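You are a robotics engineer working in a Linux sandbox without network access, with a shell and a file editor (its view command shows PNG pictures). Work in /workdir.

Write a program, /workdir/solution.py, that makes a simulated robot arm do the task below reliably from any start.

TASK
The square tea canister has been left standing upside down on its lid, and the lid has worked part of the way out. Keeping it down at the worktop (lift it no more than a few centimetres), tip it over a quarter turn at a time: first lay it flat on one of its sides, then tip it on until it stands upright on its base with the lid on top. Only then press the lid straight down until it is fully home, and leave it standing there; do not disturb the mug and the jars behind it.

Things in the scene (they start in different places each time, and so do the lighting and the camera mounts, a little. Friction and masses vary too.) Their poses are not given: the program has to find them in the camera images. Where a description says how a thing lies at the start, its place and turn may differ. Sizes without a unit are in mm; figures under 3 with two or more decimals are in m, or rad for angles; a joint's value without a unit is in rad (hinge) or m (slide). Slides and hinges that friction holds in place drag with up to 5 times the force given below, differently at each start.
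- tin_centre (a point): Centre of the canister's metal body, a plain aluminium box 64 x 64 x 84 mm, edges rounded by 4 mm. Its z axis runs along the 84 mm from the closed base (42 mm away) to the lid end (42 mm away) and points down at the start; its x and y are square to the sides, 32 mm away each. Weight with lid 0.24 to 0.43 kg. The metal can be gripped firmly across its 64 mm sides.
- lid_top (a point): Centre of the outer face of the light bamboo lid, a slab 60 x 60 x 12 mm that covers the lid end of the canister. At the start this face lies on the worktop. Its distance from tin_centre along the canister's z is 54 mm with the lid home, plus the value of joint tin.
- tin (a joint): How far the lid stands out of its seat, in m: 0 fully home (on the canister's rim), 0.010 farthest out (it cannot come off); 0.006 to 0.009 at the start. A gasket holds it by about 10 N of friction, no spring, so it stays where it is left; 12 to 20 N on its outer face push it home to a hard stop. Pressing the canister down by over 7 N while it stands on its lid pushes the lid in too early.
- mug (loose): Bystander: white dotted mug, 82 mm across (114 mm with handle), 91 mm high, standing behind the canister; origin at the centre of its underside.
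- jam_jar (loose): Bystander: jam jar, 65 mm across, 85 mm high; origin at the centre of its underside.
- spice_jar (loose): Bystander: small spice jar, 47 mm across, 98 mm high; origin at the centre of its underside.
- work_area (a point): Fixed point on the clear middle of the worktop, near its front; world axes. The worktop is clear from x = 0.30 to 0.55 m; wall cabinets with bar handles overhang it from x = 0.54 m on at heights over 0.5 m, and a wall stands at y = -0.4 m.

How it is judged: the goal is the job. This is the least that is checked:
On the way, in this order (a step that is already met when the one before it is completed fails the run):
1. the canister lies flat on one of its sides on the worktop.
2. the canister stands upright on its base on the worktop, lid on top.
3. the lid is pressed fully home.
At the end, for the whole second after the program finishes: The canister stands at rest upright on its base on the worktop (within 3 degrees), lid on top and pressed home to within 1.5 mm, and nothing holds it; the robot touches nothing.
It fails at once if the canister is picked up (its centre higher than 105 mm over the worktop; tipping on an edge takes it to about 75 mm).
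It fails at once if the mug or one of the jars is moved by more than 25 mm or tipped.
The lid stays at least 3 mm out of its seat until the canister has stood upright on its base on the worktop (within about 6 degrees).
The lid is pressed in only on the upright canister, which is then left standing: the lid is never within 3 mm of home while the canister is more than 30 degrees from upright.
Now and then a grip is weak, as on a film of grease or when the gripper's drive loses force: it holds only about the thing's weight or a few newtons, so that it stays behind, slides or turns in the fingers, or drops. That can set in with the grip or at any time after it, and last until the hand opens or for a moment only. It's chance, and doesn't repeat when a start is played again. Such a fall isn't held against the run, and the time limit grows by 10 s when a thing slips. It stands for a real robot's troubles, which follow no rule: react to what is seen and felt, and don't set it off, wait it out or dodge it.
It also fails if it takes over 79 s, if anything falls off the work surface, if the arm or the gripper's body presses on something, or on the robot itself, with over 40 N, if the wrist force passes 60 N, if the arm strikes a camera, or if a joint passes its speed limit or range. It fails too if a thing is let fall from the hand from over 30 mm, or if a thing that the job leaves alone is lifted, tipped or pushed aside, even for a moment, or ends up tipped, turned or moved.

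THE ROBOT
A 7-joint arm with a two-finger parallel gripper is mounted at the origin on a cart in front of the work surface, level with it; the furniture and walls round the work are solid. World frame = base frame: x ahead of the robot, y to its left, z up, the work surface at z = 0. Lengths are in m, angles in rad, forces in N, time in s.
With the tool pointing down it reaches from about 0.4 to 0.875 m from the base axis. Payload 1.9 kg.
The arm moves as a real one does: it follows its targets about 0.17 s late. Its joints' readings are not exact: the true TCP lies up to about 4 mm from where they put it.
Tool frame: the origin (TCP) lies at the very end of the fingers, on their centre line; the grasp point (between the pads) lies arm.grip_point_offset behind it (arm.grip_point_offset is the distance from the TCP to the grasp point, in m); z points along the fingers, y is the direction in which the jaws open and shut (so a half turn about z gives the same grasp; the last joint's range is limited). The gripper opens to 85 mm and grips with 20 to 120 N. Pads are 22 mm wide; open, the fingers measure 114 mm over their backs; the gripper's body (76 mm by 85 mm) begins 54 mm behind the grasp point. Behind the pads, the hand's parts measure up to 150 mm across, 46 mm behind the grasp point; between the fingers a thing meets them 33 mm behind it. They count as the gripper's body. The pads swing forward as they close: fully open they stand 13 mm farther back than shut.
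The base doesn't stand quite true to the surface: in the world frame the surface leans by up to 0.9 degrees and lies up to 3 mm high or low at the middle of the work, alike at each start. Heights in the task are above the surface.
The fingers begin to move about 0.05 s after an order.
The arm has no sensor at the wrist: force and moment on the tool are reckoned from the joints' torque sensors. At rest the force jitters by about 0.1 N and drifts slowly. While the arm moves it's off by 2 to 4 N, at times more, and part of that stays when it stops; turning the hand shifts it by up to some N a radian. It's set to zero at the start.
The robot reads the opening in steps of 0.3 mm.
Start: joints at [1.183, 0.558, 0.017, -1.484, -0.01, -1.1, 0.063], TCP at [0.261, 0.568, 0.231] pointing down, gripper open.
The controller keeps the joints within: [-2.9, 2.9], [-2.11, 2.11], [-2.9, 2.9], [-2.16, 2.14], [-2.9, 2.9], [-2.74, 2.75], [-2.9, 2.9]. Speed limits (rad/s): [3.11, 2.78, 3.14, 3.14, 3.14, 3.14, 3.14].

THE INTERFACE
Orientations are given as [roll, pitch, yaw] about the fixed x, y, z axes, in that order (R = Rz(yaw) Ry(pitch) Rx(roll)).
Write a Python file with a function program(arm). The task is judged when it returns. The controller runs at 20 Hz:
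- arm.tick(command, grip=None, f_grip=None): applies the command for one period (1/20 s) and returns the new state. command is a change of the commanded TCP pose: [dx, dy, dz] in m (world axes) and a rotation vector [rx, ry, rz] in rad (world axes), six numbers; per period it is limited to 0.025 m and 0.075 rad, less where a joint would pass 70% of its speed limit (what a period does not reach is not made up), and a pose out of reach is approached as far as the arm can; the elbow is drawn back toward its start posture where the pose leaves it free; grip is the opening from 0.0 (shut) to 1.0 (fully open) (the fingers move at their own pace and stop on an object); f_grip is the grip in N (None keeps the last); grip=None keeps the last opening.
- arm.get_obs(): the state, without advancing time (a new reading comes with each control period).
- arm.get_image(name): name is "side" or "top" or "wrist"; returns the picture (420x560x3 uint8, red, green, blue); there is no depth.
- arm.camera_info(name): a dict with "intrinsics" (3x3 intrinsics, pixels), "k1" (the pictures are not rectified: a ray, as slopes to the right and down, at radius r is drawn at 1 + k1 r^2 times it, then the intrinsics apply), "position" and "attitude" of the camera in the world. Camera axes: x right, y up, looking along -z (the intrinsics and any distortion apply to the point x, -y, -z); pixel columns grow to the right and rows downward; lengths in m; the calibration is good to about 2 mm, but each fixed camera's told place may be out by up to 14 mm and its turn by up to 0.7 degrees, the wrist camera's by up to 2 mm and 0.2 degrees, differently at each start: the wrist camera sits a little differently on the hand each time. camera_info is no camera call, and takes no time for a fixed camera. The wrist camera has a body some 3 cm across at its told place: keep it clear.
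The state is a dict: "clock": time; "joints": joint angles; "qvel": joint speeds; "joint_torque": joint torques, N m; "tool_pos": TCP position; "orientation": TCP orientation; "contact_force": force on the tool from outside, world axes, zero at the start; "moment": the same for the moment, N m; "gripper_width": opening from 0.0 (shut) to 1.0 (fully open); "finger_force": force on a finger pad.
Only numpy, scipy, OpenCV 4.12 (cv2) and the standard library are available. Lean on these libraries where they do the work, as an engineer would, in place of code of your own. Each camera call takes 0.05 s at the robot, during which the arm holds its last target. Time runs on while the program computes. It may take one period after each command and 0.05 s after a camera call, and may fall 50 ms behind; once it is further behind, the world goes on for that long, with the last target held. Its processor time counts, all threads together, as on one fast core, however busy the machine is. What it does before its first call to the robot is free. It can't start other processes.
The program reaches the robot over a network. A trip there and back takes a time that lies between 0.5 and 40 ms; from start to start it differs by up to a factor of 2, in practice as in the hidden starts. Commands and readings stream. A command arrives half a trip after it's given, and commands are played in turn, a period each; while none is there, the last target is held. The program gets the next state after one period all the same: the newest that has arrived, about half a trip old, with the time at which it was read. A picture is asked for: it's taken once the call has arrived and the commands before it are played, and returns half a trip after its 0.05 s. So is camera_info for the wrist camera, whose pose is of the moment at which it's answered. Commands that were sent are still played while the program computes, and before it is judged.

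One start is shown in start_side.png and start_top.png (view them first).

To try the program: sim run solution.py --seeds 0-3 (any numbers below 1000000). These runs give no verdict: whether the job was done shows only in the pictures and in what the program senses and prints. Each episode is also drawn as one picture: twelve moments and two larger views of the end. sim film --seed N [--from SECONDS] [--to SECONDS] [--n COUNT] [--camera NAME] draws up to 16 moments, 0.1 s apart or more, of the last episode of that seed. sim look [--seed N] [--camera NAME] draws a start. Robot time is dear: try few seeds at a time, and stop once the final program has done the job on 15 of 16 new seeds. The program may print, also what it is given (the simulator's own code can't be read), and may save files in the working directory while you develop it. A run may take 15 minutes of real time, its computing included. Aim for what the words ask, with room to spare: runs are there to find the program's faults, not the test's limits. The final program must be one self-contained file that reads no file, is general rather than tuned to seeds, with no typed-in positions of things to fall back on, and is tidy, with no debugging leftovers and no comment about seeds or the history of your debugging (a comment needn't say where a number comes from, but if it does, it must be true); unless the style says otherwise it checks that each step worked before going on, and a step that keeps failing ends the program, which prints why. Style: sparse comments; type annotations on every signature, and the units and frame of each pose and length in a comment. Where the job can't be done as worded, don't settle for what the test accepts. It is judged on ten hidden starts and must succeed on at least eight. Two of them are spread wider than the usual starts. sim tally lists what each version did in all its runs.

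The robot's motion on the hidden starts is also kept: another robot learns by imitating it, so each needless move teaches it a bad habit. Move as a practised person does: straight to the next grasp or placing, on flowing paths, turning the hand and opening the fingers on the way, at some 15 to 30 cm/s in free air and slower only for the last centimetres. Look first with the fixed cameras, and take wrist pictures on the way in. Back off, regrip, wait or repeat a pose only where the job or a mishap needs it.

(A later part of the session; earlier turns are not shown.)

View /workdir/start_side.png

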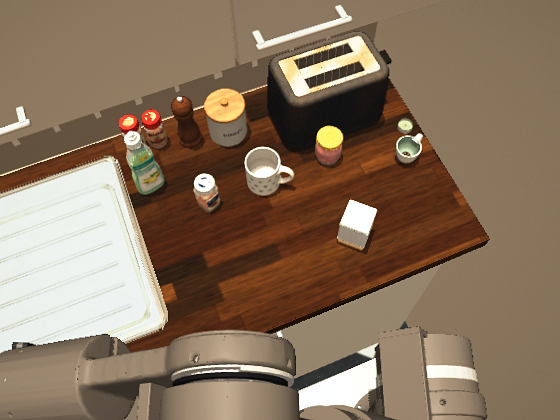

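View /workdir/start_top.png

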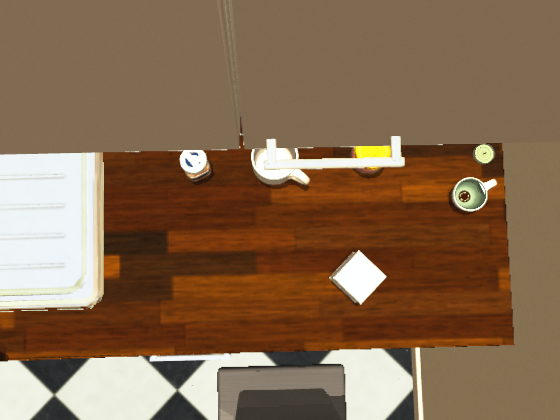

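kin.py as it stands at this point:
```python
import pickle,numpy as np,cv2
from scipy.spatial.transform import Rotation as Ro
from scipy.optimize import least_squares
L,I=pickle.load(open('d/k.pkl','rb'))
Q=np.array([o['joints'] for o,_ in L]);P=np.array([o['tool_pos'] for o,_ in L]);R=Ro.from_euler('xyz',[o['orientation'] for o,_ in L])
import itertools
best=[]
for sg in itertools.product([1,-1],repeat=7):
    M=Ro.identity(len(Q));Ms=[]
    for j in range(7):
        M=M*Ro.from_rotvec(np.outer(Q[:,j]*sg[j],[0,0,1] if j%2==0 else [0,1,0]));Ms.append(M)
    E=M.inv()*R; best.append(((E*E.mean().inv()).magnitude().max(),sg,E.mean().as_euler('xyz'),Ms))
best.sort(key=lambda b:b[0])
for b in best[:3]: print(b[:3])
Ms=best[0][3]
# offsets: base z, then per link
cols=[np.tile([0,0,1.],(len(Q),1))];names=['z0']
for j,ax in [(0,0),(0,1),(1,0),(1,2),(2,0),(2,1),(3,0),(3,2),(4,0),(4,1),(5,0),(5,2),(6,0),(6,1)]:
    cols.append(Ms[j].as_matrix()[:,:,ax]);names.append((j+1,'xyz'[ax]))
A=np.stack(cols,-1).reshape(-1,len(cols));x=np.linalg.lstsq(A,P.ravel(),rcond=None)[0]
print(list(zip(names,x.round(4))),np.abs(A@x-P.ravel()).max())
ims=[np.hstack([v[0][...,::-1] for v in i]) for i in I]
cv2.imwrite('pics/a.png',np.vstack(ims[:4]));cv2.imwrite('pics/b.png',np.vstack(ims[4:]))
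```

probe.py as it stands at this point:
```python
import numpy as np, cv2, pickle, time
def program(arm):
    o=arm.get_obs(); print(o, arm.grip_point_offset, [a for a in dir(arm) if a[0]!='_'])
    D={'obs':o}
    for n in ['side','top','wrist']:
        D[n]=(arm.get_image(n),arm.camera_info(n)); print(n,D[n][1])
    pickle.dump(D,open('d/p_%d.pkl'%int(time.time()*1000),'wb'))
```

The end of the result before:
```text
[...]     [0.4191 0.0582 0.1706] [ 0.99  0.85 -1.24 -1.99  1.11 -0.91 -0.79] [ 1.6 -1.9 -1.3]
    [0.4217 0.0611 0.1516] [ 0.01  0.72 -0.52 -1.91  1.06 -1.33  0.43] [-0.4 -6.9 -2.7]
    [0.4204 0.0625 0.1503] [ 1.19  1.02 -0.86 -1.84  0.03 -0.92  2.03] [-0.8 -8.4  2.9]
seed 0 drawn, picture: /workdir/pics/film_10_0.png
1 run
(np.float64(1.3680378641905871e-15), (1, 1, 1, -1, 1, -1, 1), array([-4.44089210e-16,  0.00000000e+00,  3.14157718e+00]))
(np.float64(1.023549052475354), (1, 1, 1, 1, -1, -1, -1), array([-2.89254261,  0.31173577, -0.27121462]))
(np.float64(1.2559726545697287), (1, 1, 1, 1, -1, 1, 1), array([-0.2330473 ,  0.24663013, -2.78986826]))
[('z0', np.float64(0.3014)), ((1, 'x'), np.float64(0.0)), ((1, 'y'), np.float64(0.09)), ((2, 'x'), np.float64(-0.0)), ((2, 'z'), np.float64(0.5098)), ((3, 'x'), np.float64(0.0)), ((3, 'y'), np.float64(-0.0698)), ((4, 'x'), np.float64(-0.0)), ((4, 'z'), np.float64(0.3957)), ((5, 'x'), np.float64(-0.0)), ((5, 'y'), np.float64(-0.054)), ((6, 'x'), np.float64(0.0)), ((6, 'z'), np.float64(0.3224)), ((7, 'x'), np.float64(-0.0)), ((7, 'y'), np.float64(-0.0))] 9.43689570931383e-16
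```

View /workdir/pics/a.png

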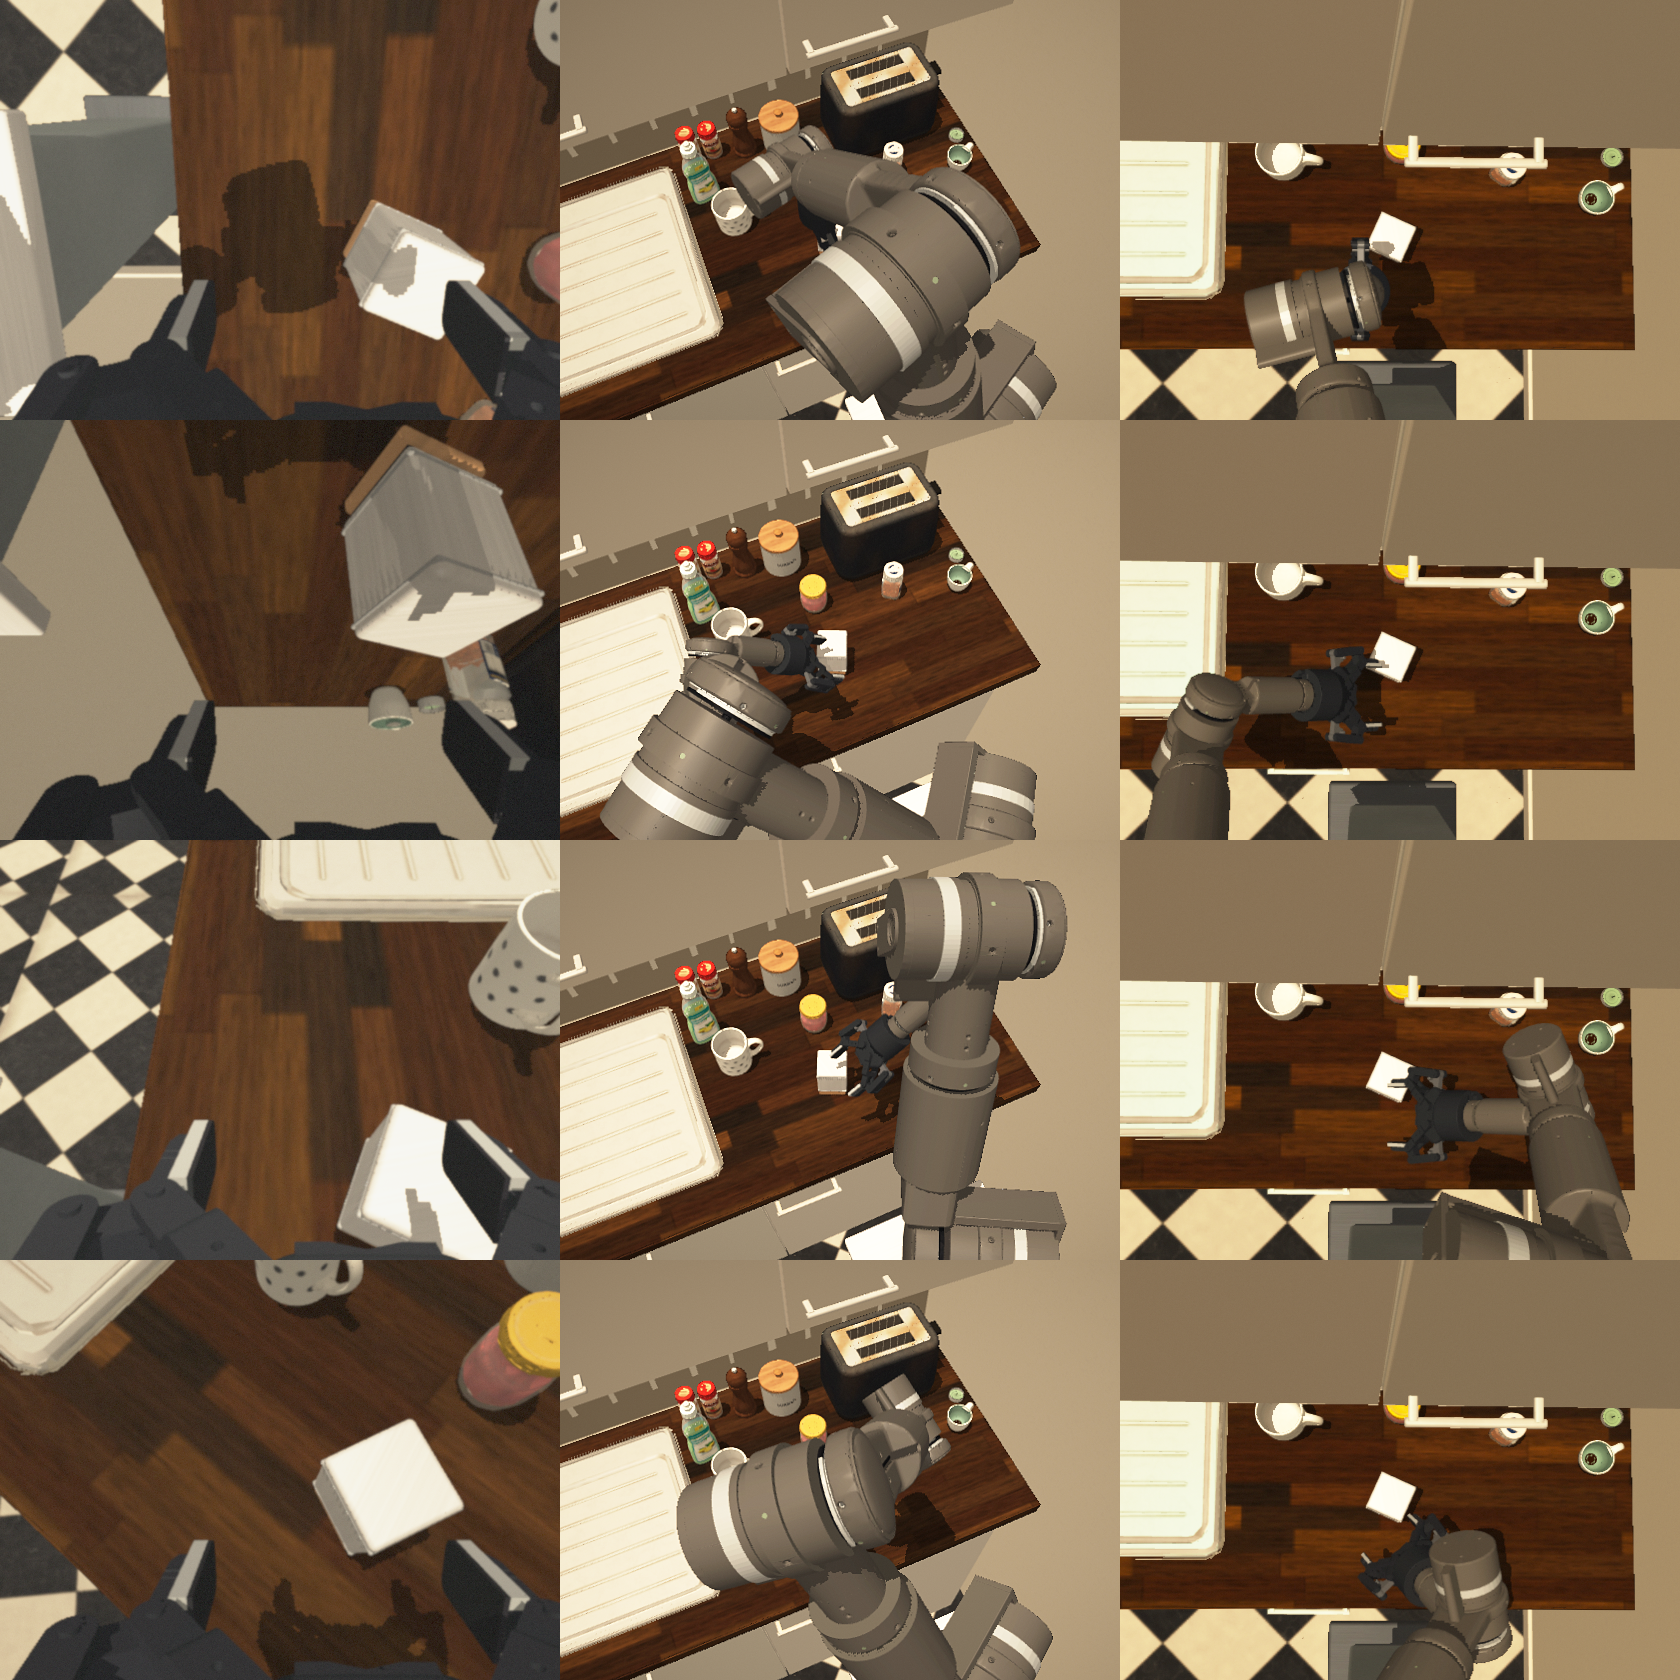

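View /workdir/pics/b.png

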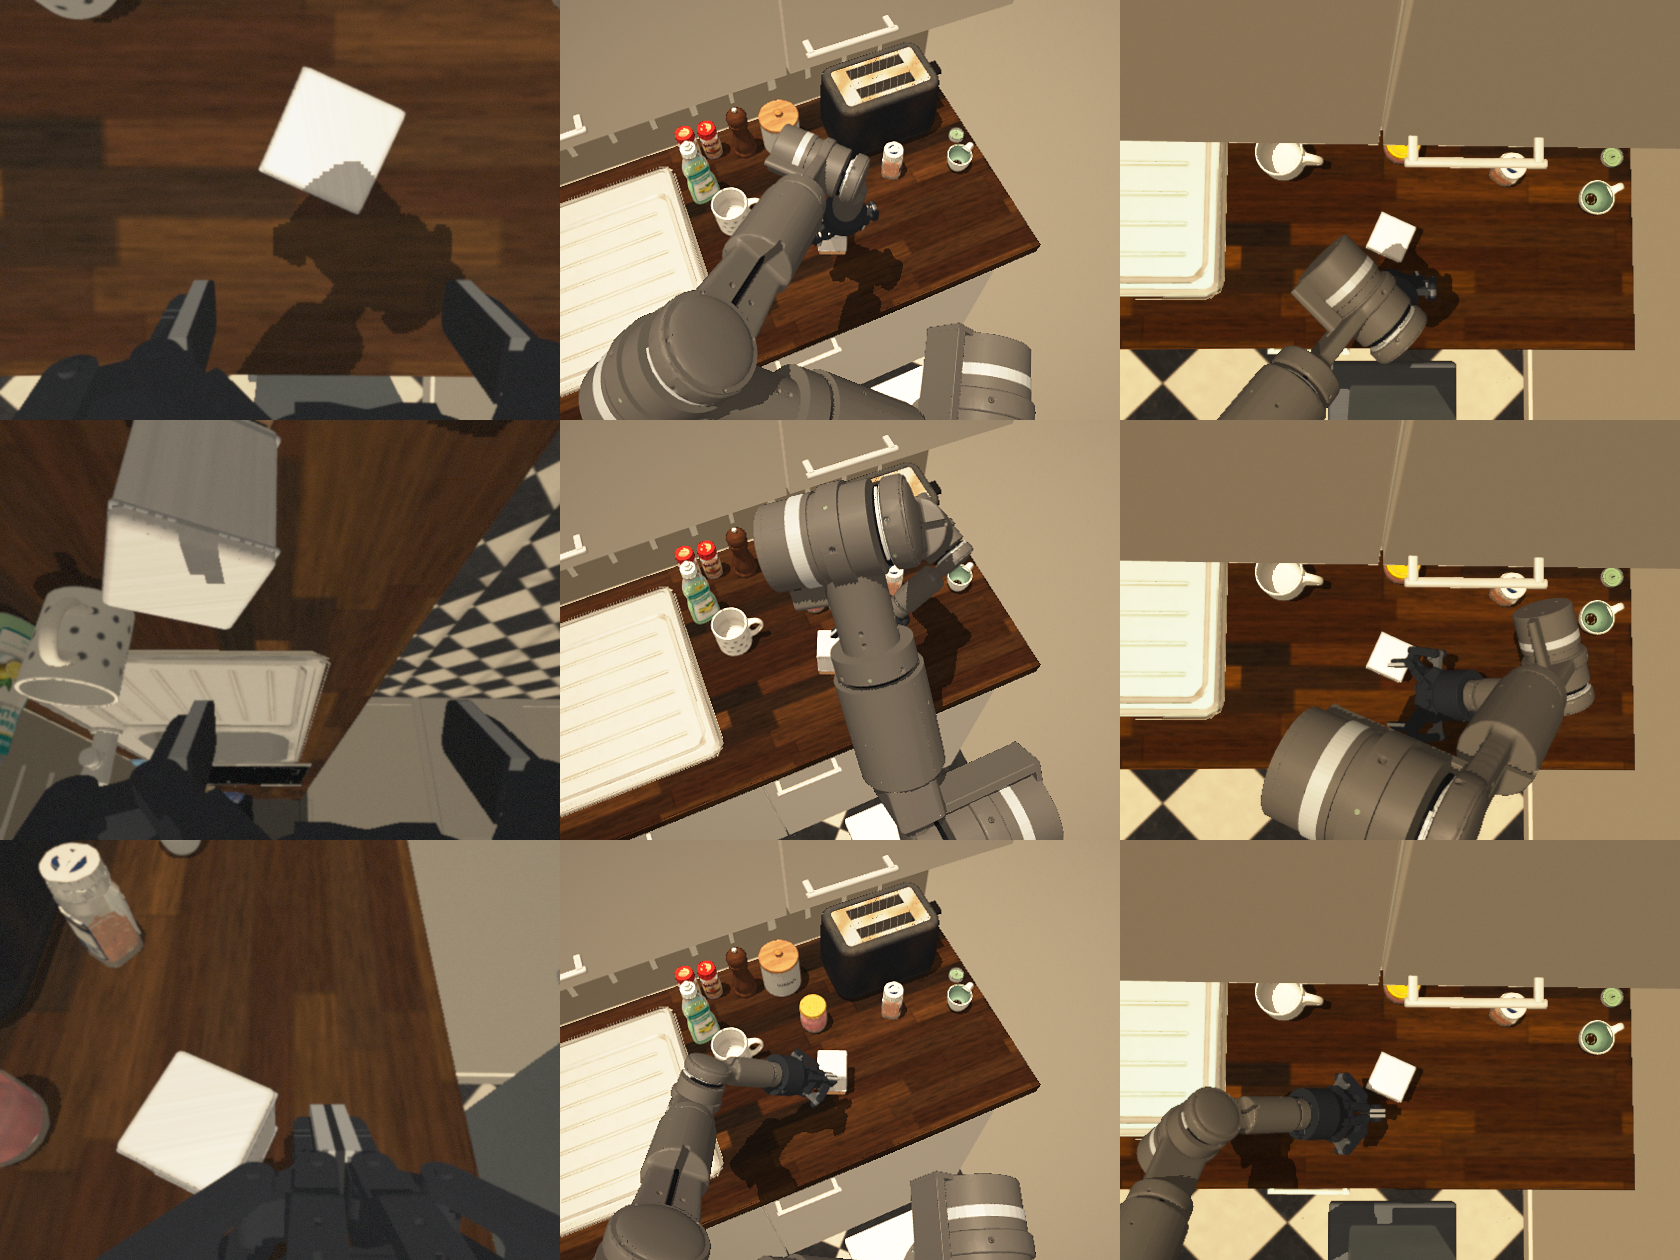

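```bash
cd /workdir; sed -i 's/print(o, arm.*$//; s/; print(n,D\[n\]\[1\])//; s/o=arm.get_obs(); /o=arm.get_obs()/' probe.py; sed -i "s/for n in \['side','top','wrist'\]/for n in ['side','top']/" probe.py; sim run probe.py --seeds 8-31 | tail -1
cat > kin2.py <<'E'
import pickle,numpy as np,cv2
from scipy.spatial.transform import Rotation as Ro
np.set_printoptions(precision=3,suppress=True,linewidth=150)
L,I=pickle.load(open('d/k.pkl','rb'))
Q=np.array([o['joints'] for o,_ in L]);P=np.array([o['tool_pos'] for o,_ in L]);R=Ro.from_euler('xyz',[o['orientation'] for o,_ in L]);C=np.array([c for _,c in L]);T=np.array([o['clock'] for o,_ in L])
AX=np.array([[0,0,1],[0,1,0],[0,0,1],[0,-1,0],[0,0,1],[0,-1,0],[0,0,1.]])
OFF=np.array([[0,.09,.3014],[0,0,.5098],[0,-.0698,0],[0,0,.3957],[0,-.054,0],[0,0,.3224],[0,0,0]])
def fk(q):
    M=np.eye(3);p=np.zeros(3);ps=[];Ms=[];ax=[]
    for j in range(7):
        ps.append(p);ax.append(M@AX[j]);M=M@Ro.from_rotvec(AX[j]*q[j]).as_matrix();Ms.append(M);p=p+M@OFF[j]
    J=np.vstack([np.cross(ax,p-np.array(ps)).T,np.array(ax).T])
    return p,M@np.diag([-1,-1,1]),J,ps,Ms
if __name__=='__main__':
  q0=np.array([1.183,0.558,0.017,-1.484,-0.01,-1.1,0.063])
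  for k in range(5,len(Q)-5,8):
    J=fk(Q[k])[2];n=np.linalg.svd(J)[2][-1];n*=np.sign(n[2])
    print(k,round(T[k],2),Q[k],'n',n,'%.4f %.3f'%(n@(Q[k+1]-Q[k-1])/2,n@(q0-Q[k])),L[k][0]['contact_force'].round(1))
  for k in range(0,62,2):print(T[k].round(3),(P[k]-C[k])*1000,L[k][0]['contact_force'].round(1))
  def proj(c,P):
    q=(P-c['position'])@Ro.from_euler('xyz',c['attitude']).as_matrix()*[1,-1,-1]
    s=q[...,:2]/q[...,2:]; s=s*(1+c['k1']*(s**2).sum(-1,keepdims=True)); K=c['intrinsics']
    return s*K[0,0]+K[:2,2],K[0,0]/q[...,2]
  out=[]
  for i in [0,1,2,4,5,6]:
    im,c,o=I[i][2];im=im[...,::-1].copy();_,_,_,ps,Ms=fk(o['joints'])
    S=[(ps[5]+Ms[4]@[0,y,0],.052) for y in (0,.05,.11)]+[(ps[4]+Ms[4]@[0,0,z],r) for z,r in ((-.13,.052),(-.22,.055),(-.3,.055))]+[(ps[5]+Ms[5]@[0,0,z],.04) for z in (.08,.14,.2)]
    for s,r in S:
        uv,f=proj(c,s);cv2.circle(im,tuple(uv.astype(int)),int(r*f),(0,255,0))
    out.append(im)
  cv2.imwrite('pics/a.png',np.vstack([np.hstack(out[:3]),np.hstack(out[3:])]))
E
python3 kin2.py
python3 - <<'E'
import pickle,glob,cv2,numpy as np
Ds=[pickle.load(open(f,'rb')) for f in sorted(glob.glob('/workdir/d/p_*'))][8:]
ims=[D['top'][0][110:370,40:520,::-1] for D in Ds]
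cv2.imwrite('/workdir/pics/b.png',np.vstack([np.hstack(ims[i:i+4]) for i in range(0,24,4)]))
E
```

View /workdir/pics/a.png

View /workdir/pics/b.png

```text
24 run
5 0.3 [ 1.182  0.556  0.017 -1.489 -0.01  -1.096  0.053] n [-0.44  -0.138  0.69  -0.178 -0.408  0.034  0.335] 0.0003 0.002 [-1.  -0.4  0.1]
13 0.7 [ 1.135  0.494  0.001 -1.605 -0.003 -1.041 -0.057] n [-0.468 -0.141  0.69  -0.174 -0.379  0.032  0.331] -0.0003 -0.001 [-1.7  1.9 -1. ]
21 1.1 [ 1.037  0.402 -0.031 -1.778  0.013 -0.96  -0.277] n [-0.51  -0.146  0.691 -0.167 -0.335  0.03   0.316] -0.0009 -0.002 [-1.3  1.7 -0.9]
29 1.5 [ 0.884  0.319 -0.075 -1.932  0.028 -0.888 -0.584] n [-0.547 -0.152  0.693 -0.16  -0.293  0.027  0.292] -0.0009 -0.014 [-1.8  2.9 -0.7]
37 1.9 [ 0.696  0.277 -0.121 -2.022  0.043 -0.842 -0.924] n [-0.565 -0.158  0.691 -0.155 -0.276  0.026  0.278] -0.0008 -0.024 [-1.6  0.7 -0.8]
45 2.3 [ 0.531  0.272 -0.153 -2.047  0.056 -0.822 -1.2  ] n [-0.564 -0.163  0.687 -0.153 -0.282  0.027  0.282] 0.0001 -0.017 [-3.3  2.6 -0.6]
53 2.7 [ 0.463  0.277 -0.162 -2.048  0.063 -0.817 -1.305] n [-0.561 -0.164  0.685 -0.153 -0.288  0.029  0.287] -0.0005 -0.008 [-1.9  1.1 -0.8]
61 3.29 [ 0.462  0.282 -0.164 -2.048  0.064 -0.816 -1.304] n [-0.558 -0.165  0.683 -0.154 -0.292  0.03   0.292] 0.0006 0.001 [-1.5  0.7  0.3]
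69 3.69 [ 0.576  0.34  -0.209 -2.048 -0.09  -0.821 -1.119] n [-0.528 -0.177  0.664 -0.154 -0.337 -0.005  0.333] 0.0004 0.072 [-2.8  1.1 -0.5]
77 4.09 [ 0.762  0.499 -0.293 -2.025 -0.311 -0.886 -0.846] n [-0.467 -0.208  0.628 -0.149 -0.4   -0.082  0.394] 0.0003 0.161 [-2.6  1.4 -1.3]
85 4.49 [ 0.875  0.676 -0.349 -1.986 -0.436 -0.969 -0.677] n [-0.419 -0.236  0.6   -0.142 -0.43  -0.152  0.425] 0.0001 0.199 [-1.9 -0.4 -1.2]
93 4.89 [ 0.903  0.727 -0.362 -1.963 -0.47  -1.001 -0.636] n [-0.408 -0.243  0.596 -0.141 -0.433 -0.172  0.427] 0.0004 0.201 [-3.5 -1.2 -3.8]
101 5.48 [ 0.903  0.725 -0.362 -1.961 -0.472 -0.999 -0.64 ] n [-0.408 -0.242  0.596 -0.141 -0.434 -0.172  0.427] -0.0015 0.202 [-4.  -1.7 -4.3]
109 5.88 [ 0.821  0.621 -0.332 -2.    -0.416 -0.903 -0.737] n [-0.428 -0.224  0.599 -0.145 -0.437 -0.131  0.423] -0.0000 0.180 [-1.1  0.2 -3.1]
117 6.28 [ 0.607  0.465 -0.242 -2.056 -0.242 -0.76  -1.003] n [-0.466 -0.185  0.609 -0.154 -0.427 -0.046  0.412] -0.0022 0.139 [-2.   1.5 -3. ]
125 6.68 [ 0.213  0.356 -0.056 -2.088  0.135 -0.693 -1.517] n [-0.513 -0.143  0.651 -0.162 -0.36   0.061  0.365] -0.0010 0.028 [-2.7  2.7 -0.7]
133 7.08 [-0.189  0.371  0.103 -2.089  0.533 -0.795 -2.062] n [-0.538 -0.116  0.698 -0.158 -0.27   0.152  0.299] -0.0003 -0.179 [-1.7  1.1  1.4]
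141 7.48 [-0.414  0.469  0.169 -2.069  0.729 -0.945 -2.363] n [-0.528 -0.096  0.711 -0.153 -0.24   0.223  0.276] -0.0015 -0.239 [-0.9 -0.2  1.9]
149 7.88 [-0.479  0.525  0.187 -2.05   0.781 -1.011 -2.45 ] n [-0.52  -0.088  0.71  -0.151 -0.237  0.252  0.273] -0.0015 -0.223 [-1.9  0.2  2.7]
157 8.48 [-0.479  0.53   0.183 -2.046  0.788 -1.017 -2.455] n [-0.519 -0.088  0.71  -0.151 -0.238  0.256  0.271] -0.0027 -0.216 [-2.2 -0.4  2.7]
165 8.88 [-0.426  0.469  0.114 -2.105  0.874 -0.934 -2.379] n [-0.534 -0.107  0.714 -0.147 -0.219  0.255  0.243] -0.0162 -0.286 [-1.4  0.1  0.7]
173 9.28 [-0.047  0.421 -0.307 -2.148  1.098 -0.861 -2.251] n [-0.527 -0.203  0.697 -0.126 -0.236  0.289  0.199] -0.0896 0.119 [-0.6 -0.1  2.2]
181 9.68 [ 0.443  0.486 -0.782 -2.151  1.297 -0.825 -2.049] n [-0.396 -0.346  0.637 -0.078 -0.3    0.419  0.213] -0.0414 0.866 [ 0.1 -2.7  1.2]
189 10.07 [ 0.571  0.522 -0.894 -2.153  1.339 -0.81  -1.964] n [-0.331 -0.387  0.609 -0.063 -0.315  0.466  0.223] -0.0008 1.037 [ 0.6 -1.   1.7]
197 10.67 [ 0.589  0.529 -0.905 -2.153  1.34  -0.801 -1.927] n [-0.321 -0.391  0.603 -0.062 -0.32   0.471  0.228] -0.0007 1.058 [ 2.2 -1.3  2.7]
205 11.07 [ 0.748  0.577 -1.002 -2.136  1.293 -0.759 -1.609] n [-0.232 -0.412  0.554 -0.053 -0.373  0.489  0.296] -0.0001 1.252 [ 1.7 -1.6  0.6]
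213 11.47 [ 0.924  0.718 -1.149 -2.07   1.204 -0.802 -1.15 ] n [-0.096 -0.431  0.479 -0.044 -0.434  0.494  0.376] 0.0000 1.413 [ 1.3 -2.2 -0.4]
221 11.87 [ 0.988  0.839 -1.236 -2.007  1.142 -0.894 -0.845] n [-0.032 -0.439  0.454 -0.04  -0.45   0.485  0.4  ] 0.0015 1.448 [ 2.2 -2.8 -1.1]
229 12.27 [ 0.992  0.85  -1.242 -1.988  1.113 -0.908 -0.788] n [-0.027 -0.436  0.453 -0.042 -0.459  0.474  0.409] 0.0081 1.444 [ 1.6 -1.9 -1.3]
237 12.86 [ 0.976  0.839 -1.222 -1.973  1.093 -0.922 -0.739] n [-0.04  -0.434  0.46  -0.044 -0.462  0.464  0.41 ] 0.0047 1.417 [ 2.7 -3.   0.5]
245 13.26 [ 0.866  0.834 -1.172 -1.917  1.052 -1.038 -0.549] n [-0.074 -0.437  0.492 -0.05  -0.448  0.452  0.392] 0.0140 1.349 [ 1.2 -3.9 -0.5]
253 13.66 [ 0.676  0.806 -1.048 -1.855  1.01  -1.178 -0.272] n [-0.152 -0.426  0.545 -0.063 -0.422  0.429  0.362] 0.0239 1.172 [ 1.7 -4.7 -0.6]
261 14.06 [ 0.447  0.779 -0.886 -1.827  1.003 -1.294  0.004] n [-0.244 -0.397  0.597 -0.078 -0.383  0.412  0.323] 0.0251 0.907 [ 1.1 -3.2 -1. ]
269 14.46 [ 0.239  0.766 -0.734 -1.833  1.032 -1.36   0.227] n [-0.317 -0.359  0.63  -0.092 -0.345  0.408  0.283] 0.0225 0.635 [ 0.2 -6.2 -2.3]
277 14.86 [ 0.09   0.751 -0.614 -1.873  1.064 -1.371  0.372] n [-0.369 -0.325  0.647 -0.101 -0.314  0.408  0.254] 0.0162 0.397 [ 0.3 -6.1 -1.8]
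285 15.26 [ 0.022  0.724 -0.533 -1.903  1.067 -1.342  0.425] n [-0.401 -0.299  0.658 -0.108 -0.298  0.398  0.242] 0.0130 0.231 [-1.  -6.8 -2.2]
293 15.85 [-0.007  0.693 -0.478 -1.917  1.029 -1.293  0.459] n [-0.419 -0.28   0.664 -0.114 -0.297  0.377  0.249] 0.0109 0.101 [-0.8 -5.4 -2.8]
301 16.25 [ 0.107  0.616 -0.488 -1.934  0.954 -1.147  0.6  ] n [-0.423 -0.274  0.663 -0.118 -0.322  0.336  0.275] 0.0077 0.021 [-0.6 -7.7 -1.6]
309 16.65 [ 0.407  0.558 -0.593 -1.943  0.777 -0.934  0.911] n [-0.379 -0.286  0.623 -0.118 -0.409  0.275  0.361] 0.0069 0.002 [-0.5 -7.  -2.5]
317 17.05 [ 0.801  0.641 -0.772 -1.935  0.531 -0.812  1.321] n [-0.254 -0.309  0.518 -0.112 -0.528  0.205  0.489] 0.0093 -0.101 [ 0.6 -7.   1.6]
325 17.45 [ 1.066  0.847 -0.898 -1.89   0.333 -0.823  1.647] n [-0.16  -0.328  0.444 -0.108 -0.582  0.136  0.549] 0.0145 -0.270 [ -1.9 -10.    0.9]
333 17.85 [ 1.172  1.003 -0.918 -1.851  0.173 -0.883  1.869] n [-0.143 -0.342  0.433 -0.108 -0.587  0.071  0.56 ] 0.0161 -0.403 [-1.2 -5.4  1.5]
0.05 [-0.16   0.554  0.04 ] [ 0. -0.  0.]
0.15 [-1.426  4.844  0.302] [ 0.  0. -0.]
0.25 [-3.878 13.119  1.025] [-0.1  0.  -0.4]
0.35 [-6.798 21.137  1.267] [-1.3  0.5  0.1]
0.45 [-8.609 26.092  1.754] [-1.7  1.1 -1. ]
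0.55 [-8.804 30.152  2.853] [-1.4  1.5 -0.7]
0.65 [-9.557 34.658  3.667] [-0.6  2.   0.7]
0.75 [-10.715  39.025   4.074] [-0.9  2.4 -0.8]
0.85 [-11.693  42.704   4.402] [-0.2  1.3  0.2]
0.95 [-12.415  45.7     4.722] [-1.4  1.1 -0.3]
1.05 [-12.986  48.06    4.996] [-1.2  1.8 -1.1]
1.15 [-13.4    49.717   5.176] [-1.   1.2 -0.8]
1.25 [-13.544  50.75    5.34 ] [-1.6  0.6  0.5]
1.35 [-13.582  51.089   5.415] [-1.9  0.8 -0.7]
1.45 [-13.437  50.788   5.431] [-1.4  1.2 -0.7]
1.55 [-13.126  49.83    5.388] [-2.1  1.8 -1. ]
1.65 [-12.635  48.248   5.317] [-0.   2.5 -1.9]
1.75 [-12.028  45.992   5.146] [-1.6  2.4 -2.1]
1.85 [-11.225  43.099   4.929] [-1.6  1.  -0.7]
1.95 [-10.274  39.528   4.665] [-1.4  2.7 -1.2]
2.05 [-9.15  35.325  4.332] [-1.4  1.3 -1. ]
2.15 [-7.835 30.46   3.995] [-2.6  2.3 -1.4]
2.25 [-6.267 24.973  3.995] [-3.3  1.2 -0.2]
2.35 [-4.429 18.862  4.238] [-1.8  0.3 -2.2]
2.45 [-2.369 12.125  4.504] [-2.6  1.7 -0.5]
2.55 [-0.36   5.369  4.513] [-2.   0.8 -0.6]
2.65 [0.34  1.851 3.485] [-1.2  1.  -0.6]
2.75 [0.315 0.904 2.234] [-2.1  0.9 -0.6]
2.85 [0.192 0.752 1.466] [-2.1  0.5 -0.4]
3.142 [0.066 0.576 1.163] [-1.3  0.7 -0.4]
3.242 [-0.44   1.422  2.273] [-1.3  0.9 -0.1]
```

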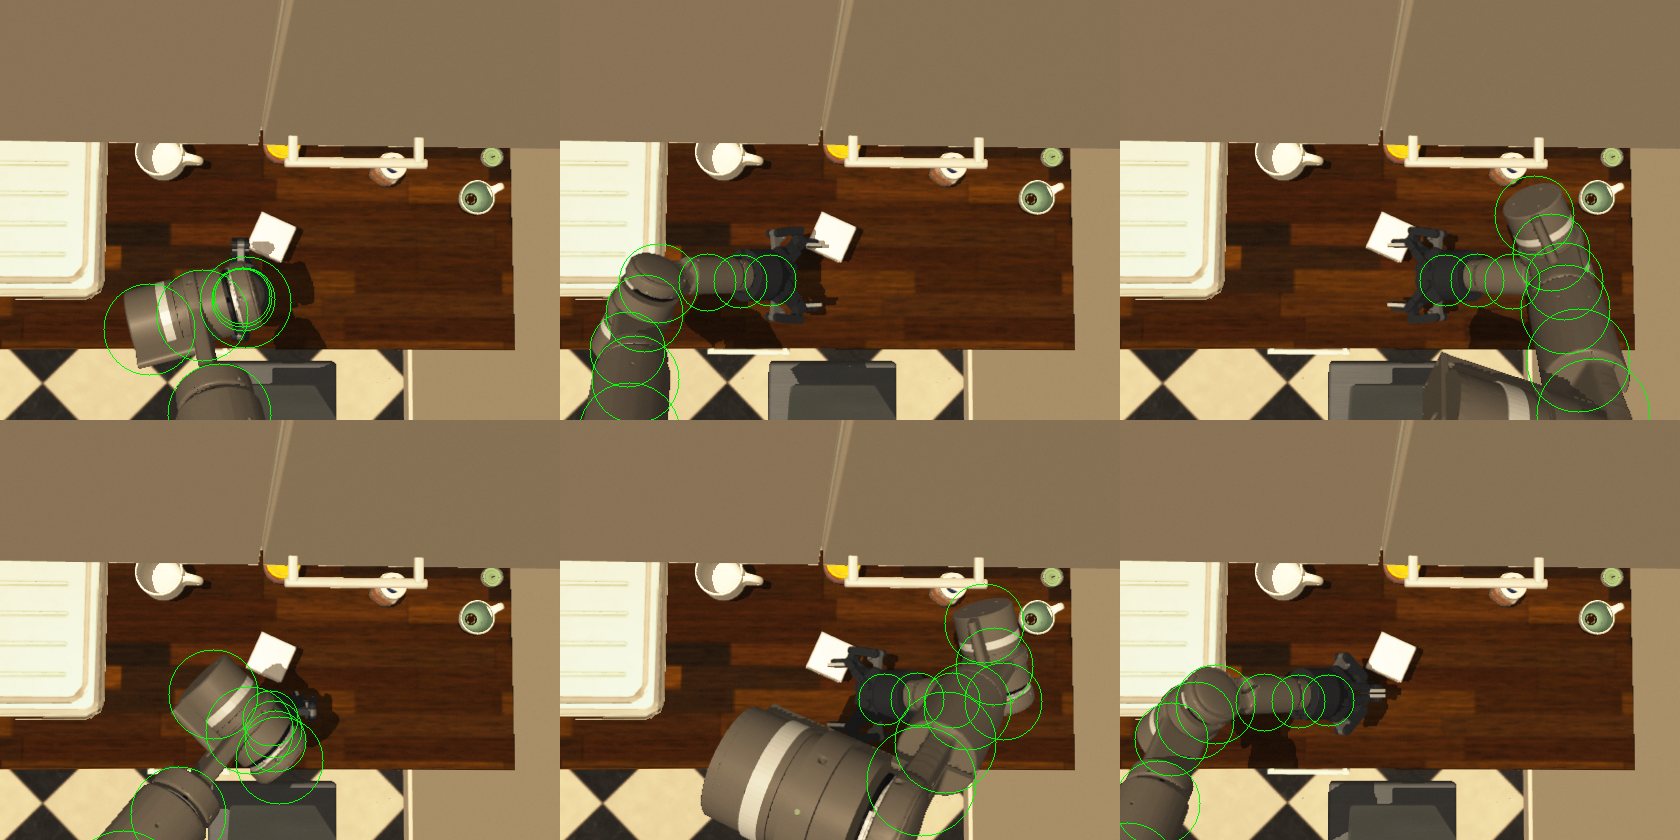

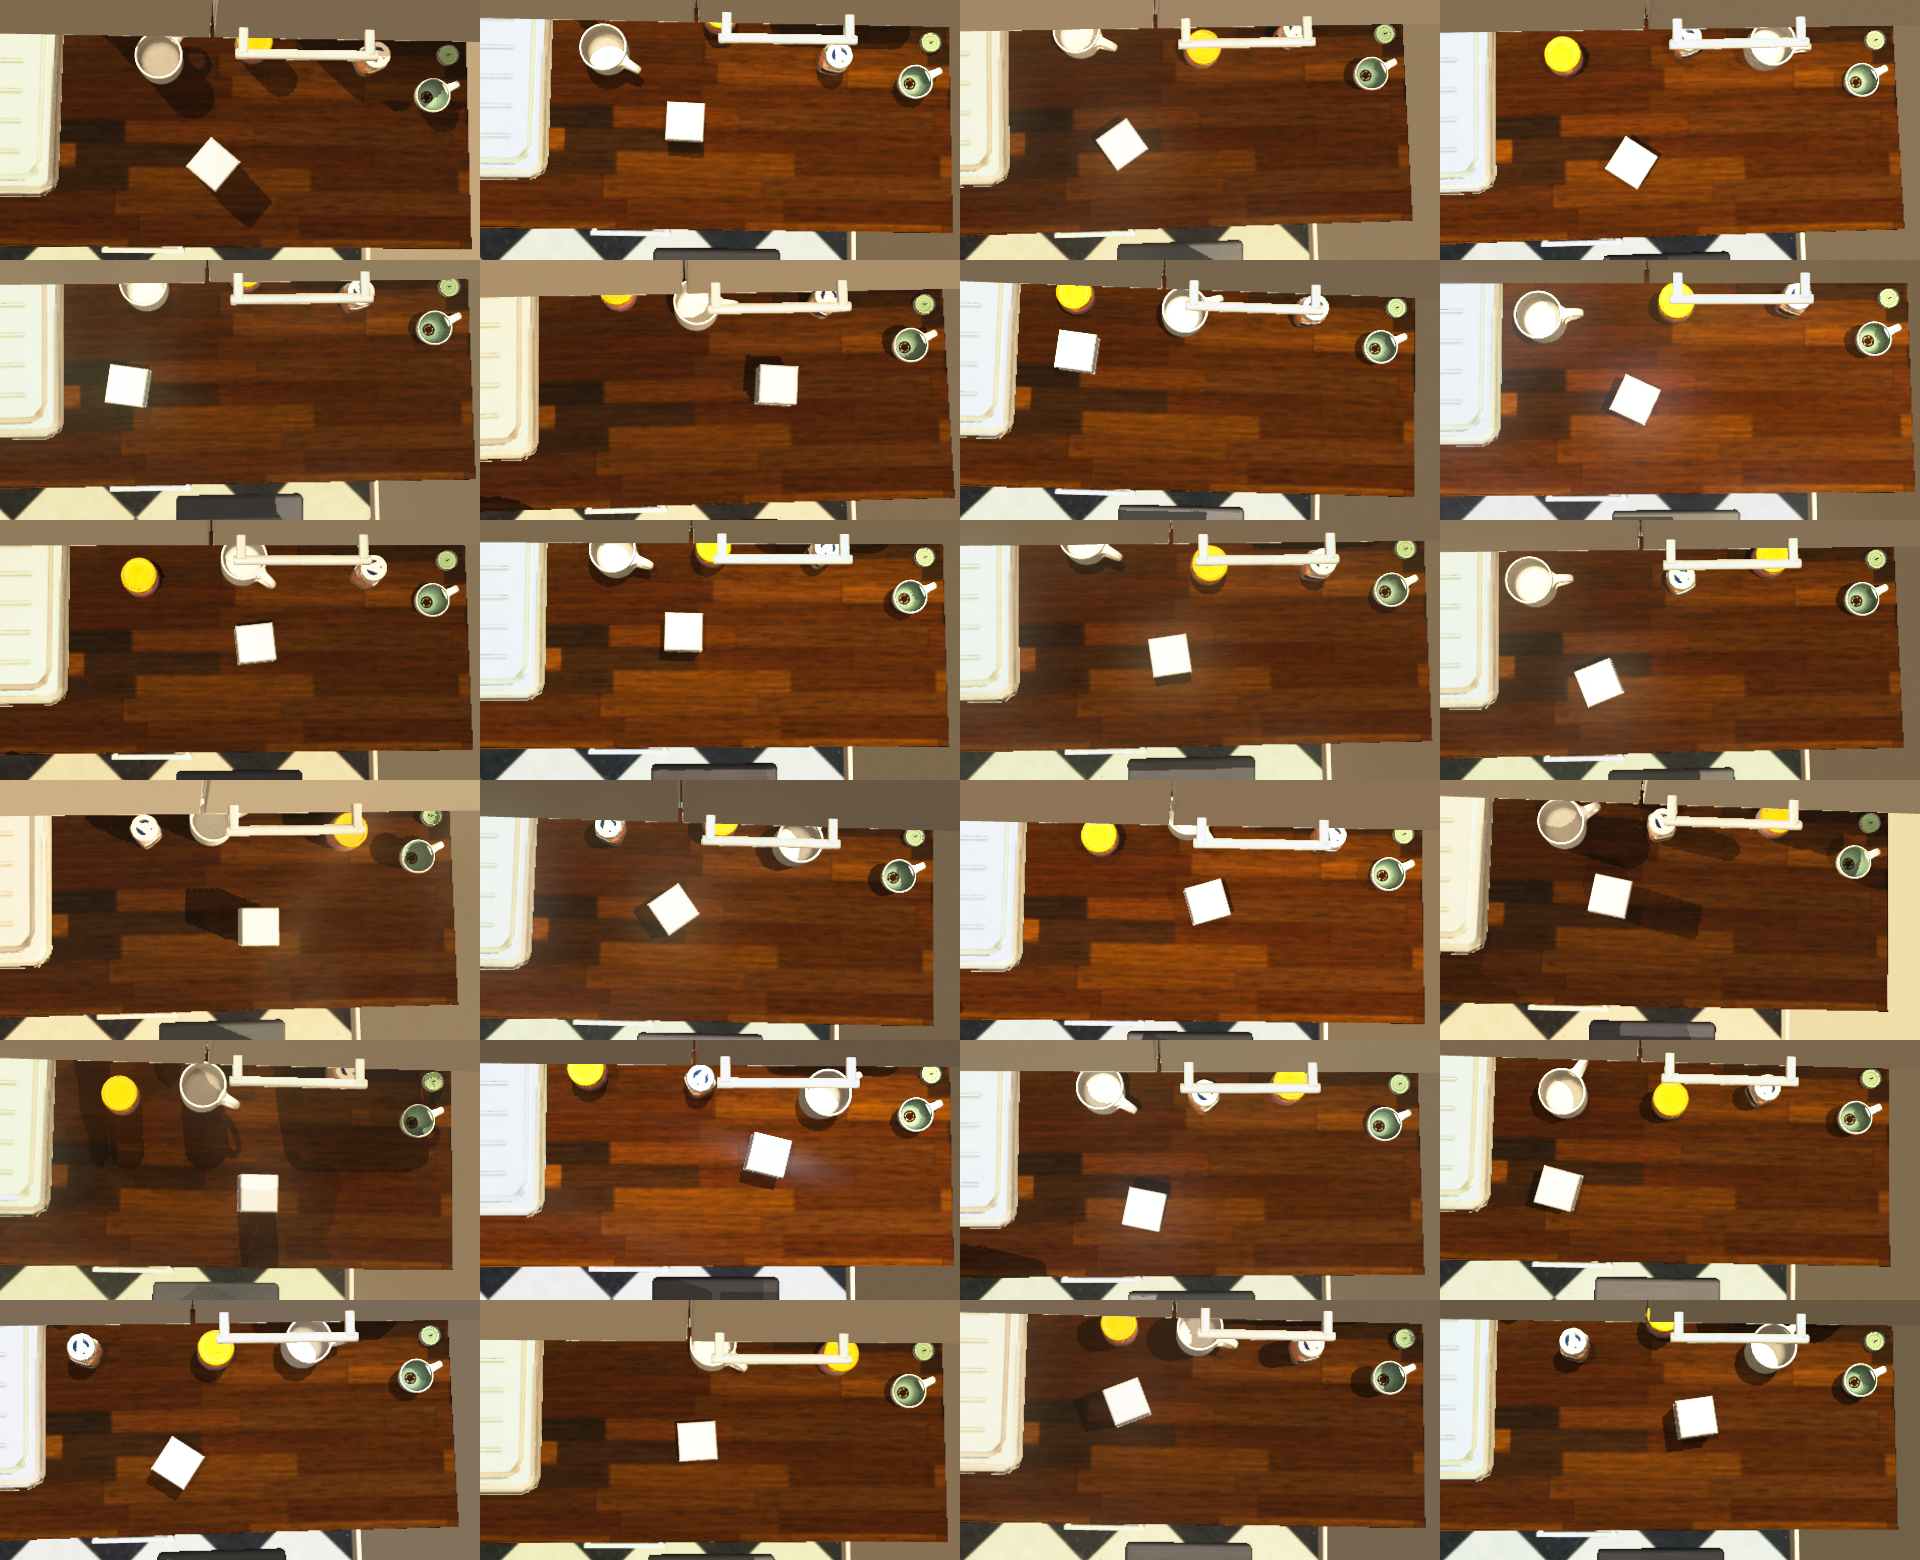

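```bash
cd /workdir; cat > c.py <<'E'
import pickle,glob,cv2,numpy as np
L,I=pickle.load(open('d/k.pkl','rb'))
Ds=[pickle.load(open(f,'rb')) for f in sorted(glob.glob('d/p_*'))]
ims=[I[0][0][0],I[1][0][0],Ds[4]['top'][0],Ds[25]['top'][0],Ds[24]['side'][0],Ds[8]['side'][0]]
out=[]
for im in ims:
    f=cv2.GaussianBlur(im,(3,3),0).astype('f4')
    r=(f[...,2]+2)/(f[...,0]+2)
    out.append(np.hstack([im[...,::-1],cv2.applyColorMap(np.clip(r*255,0,255).astype('u1'),cv2.COLORMAP_JET),cv2.applyColorMap(np.clip(f[...,2]*2,0,255).astype('u1'),cv2.COLORMAP_JET)]))
cv2.imwrite('pics/a.png',np.vstack(out[:2]+out[3:5]))
im=I[1][0][0]
print(im[35,470],im[60,365],im[25,400],im[100,420],im[200,420],im[150,250],im[380,100],im[320,500],im[100,540])
E
python3 c.py
```

View /workdir/pics/a.png

```text
[74 50 30] [128  96  65] [120  91  60] [126 116 104] [226 215 188] [76 50 25] [33 34 34] [99 97 88] [81 56 30]
```

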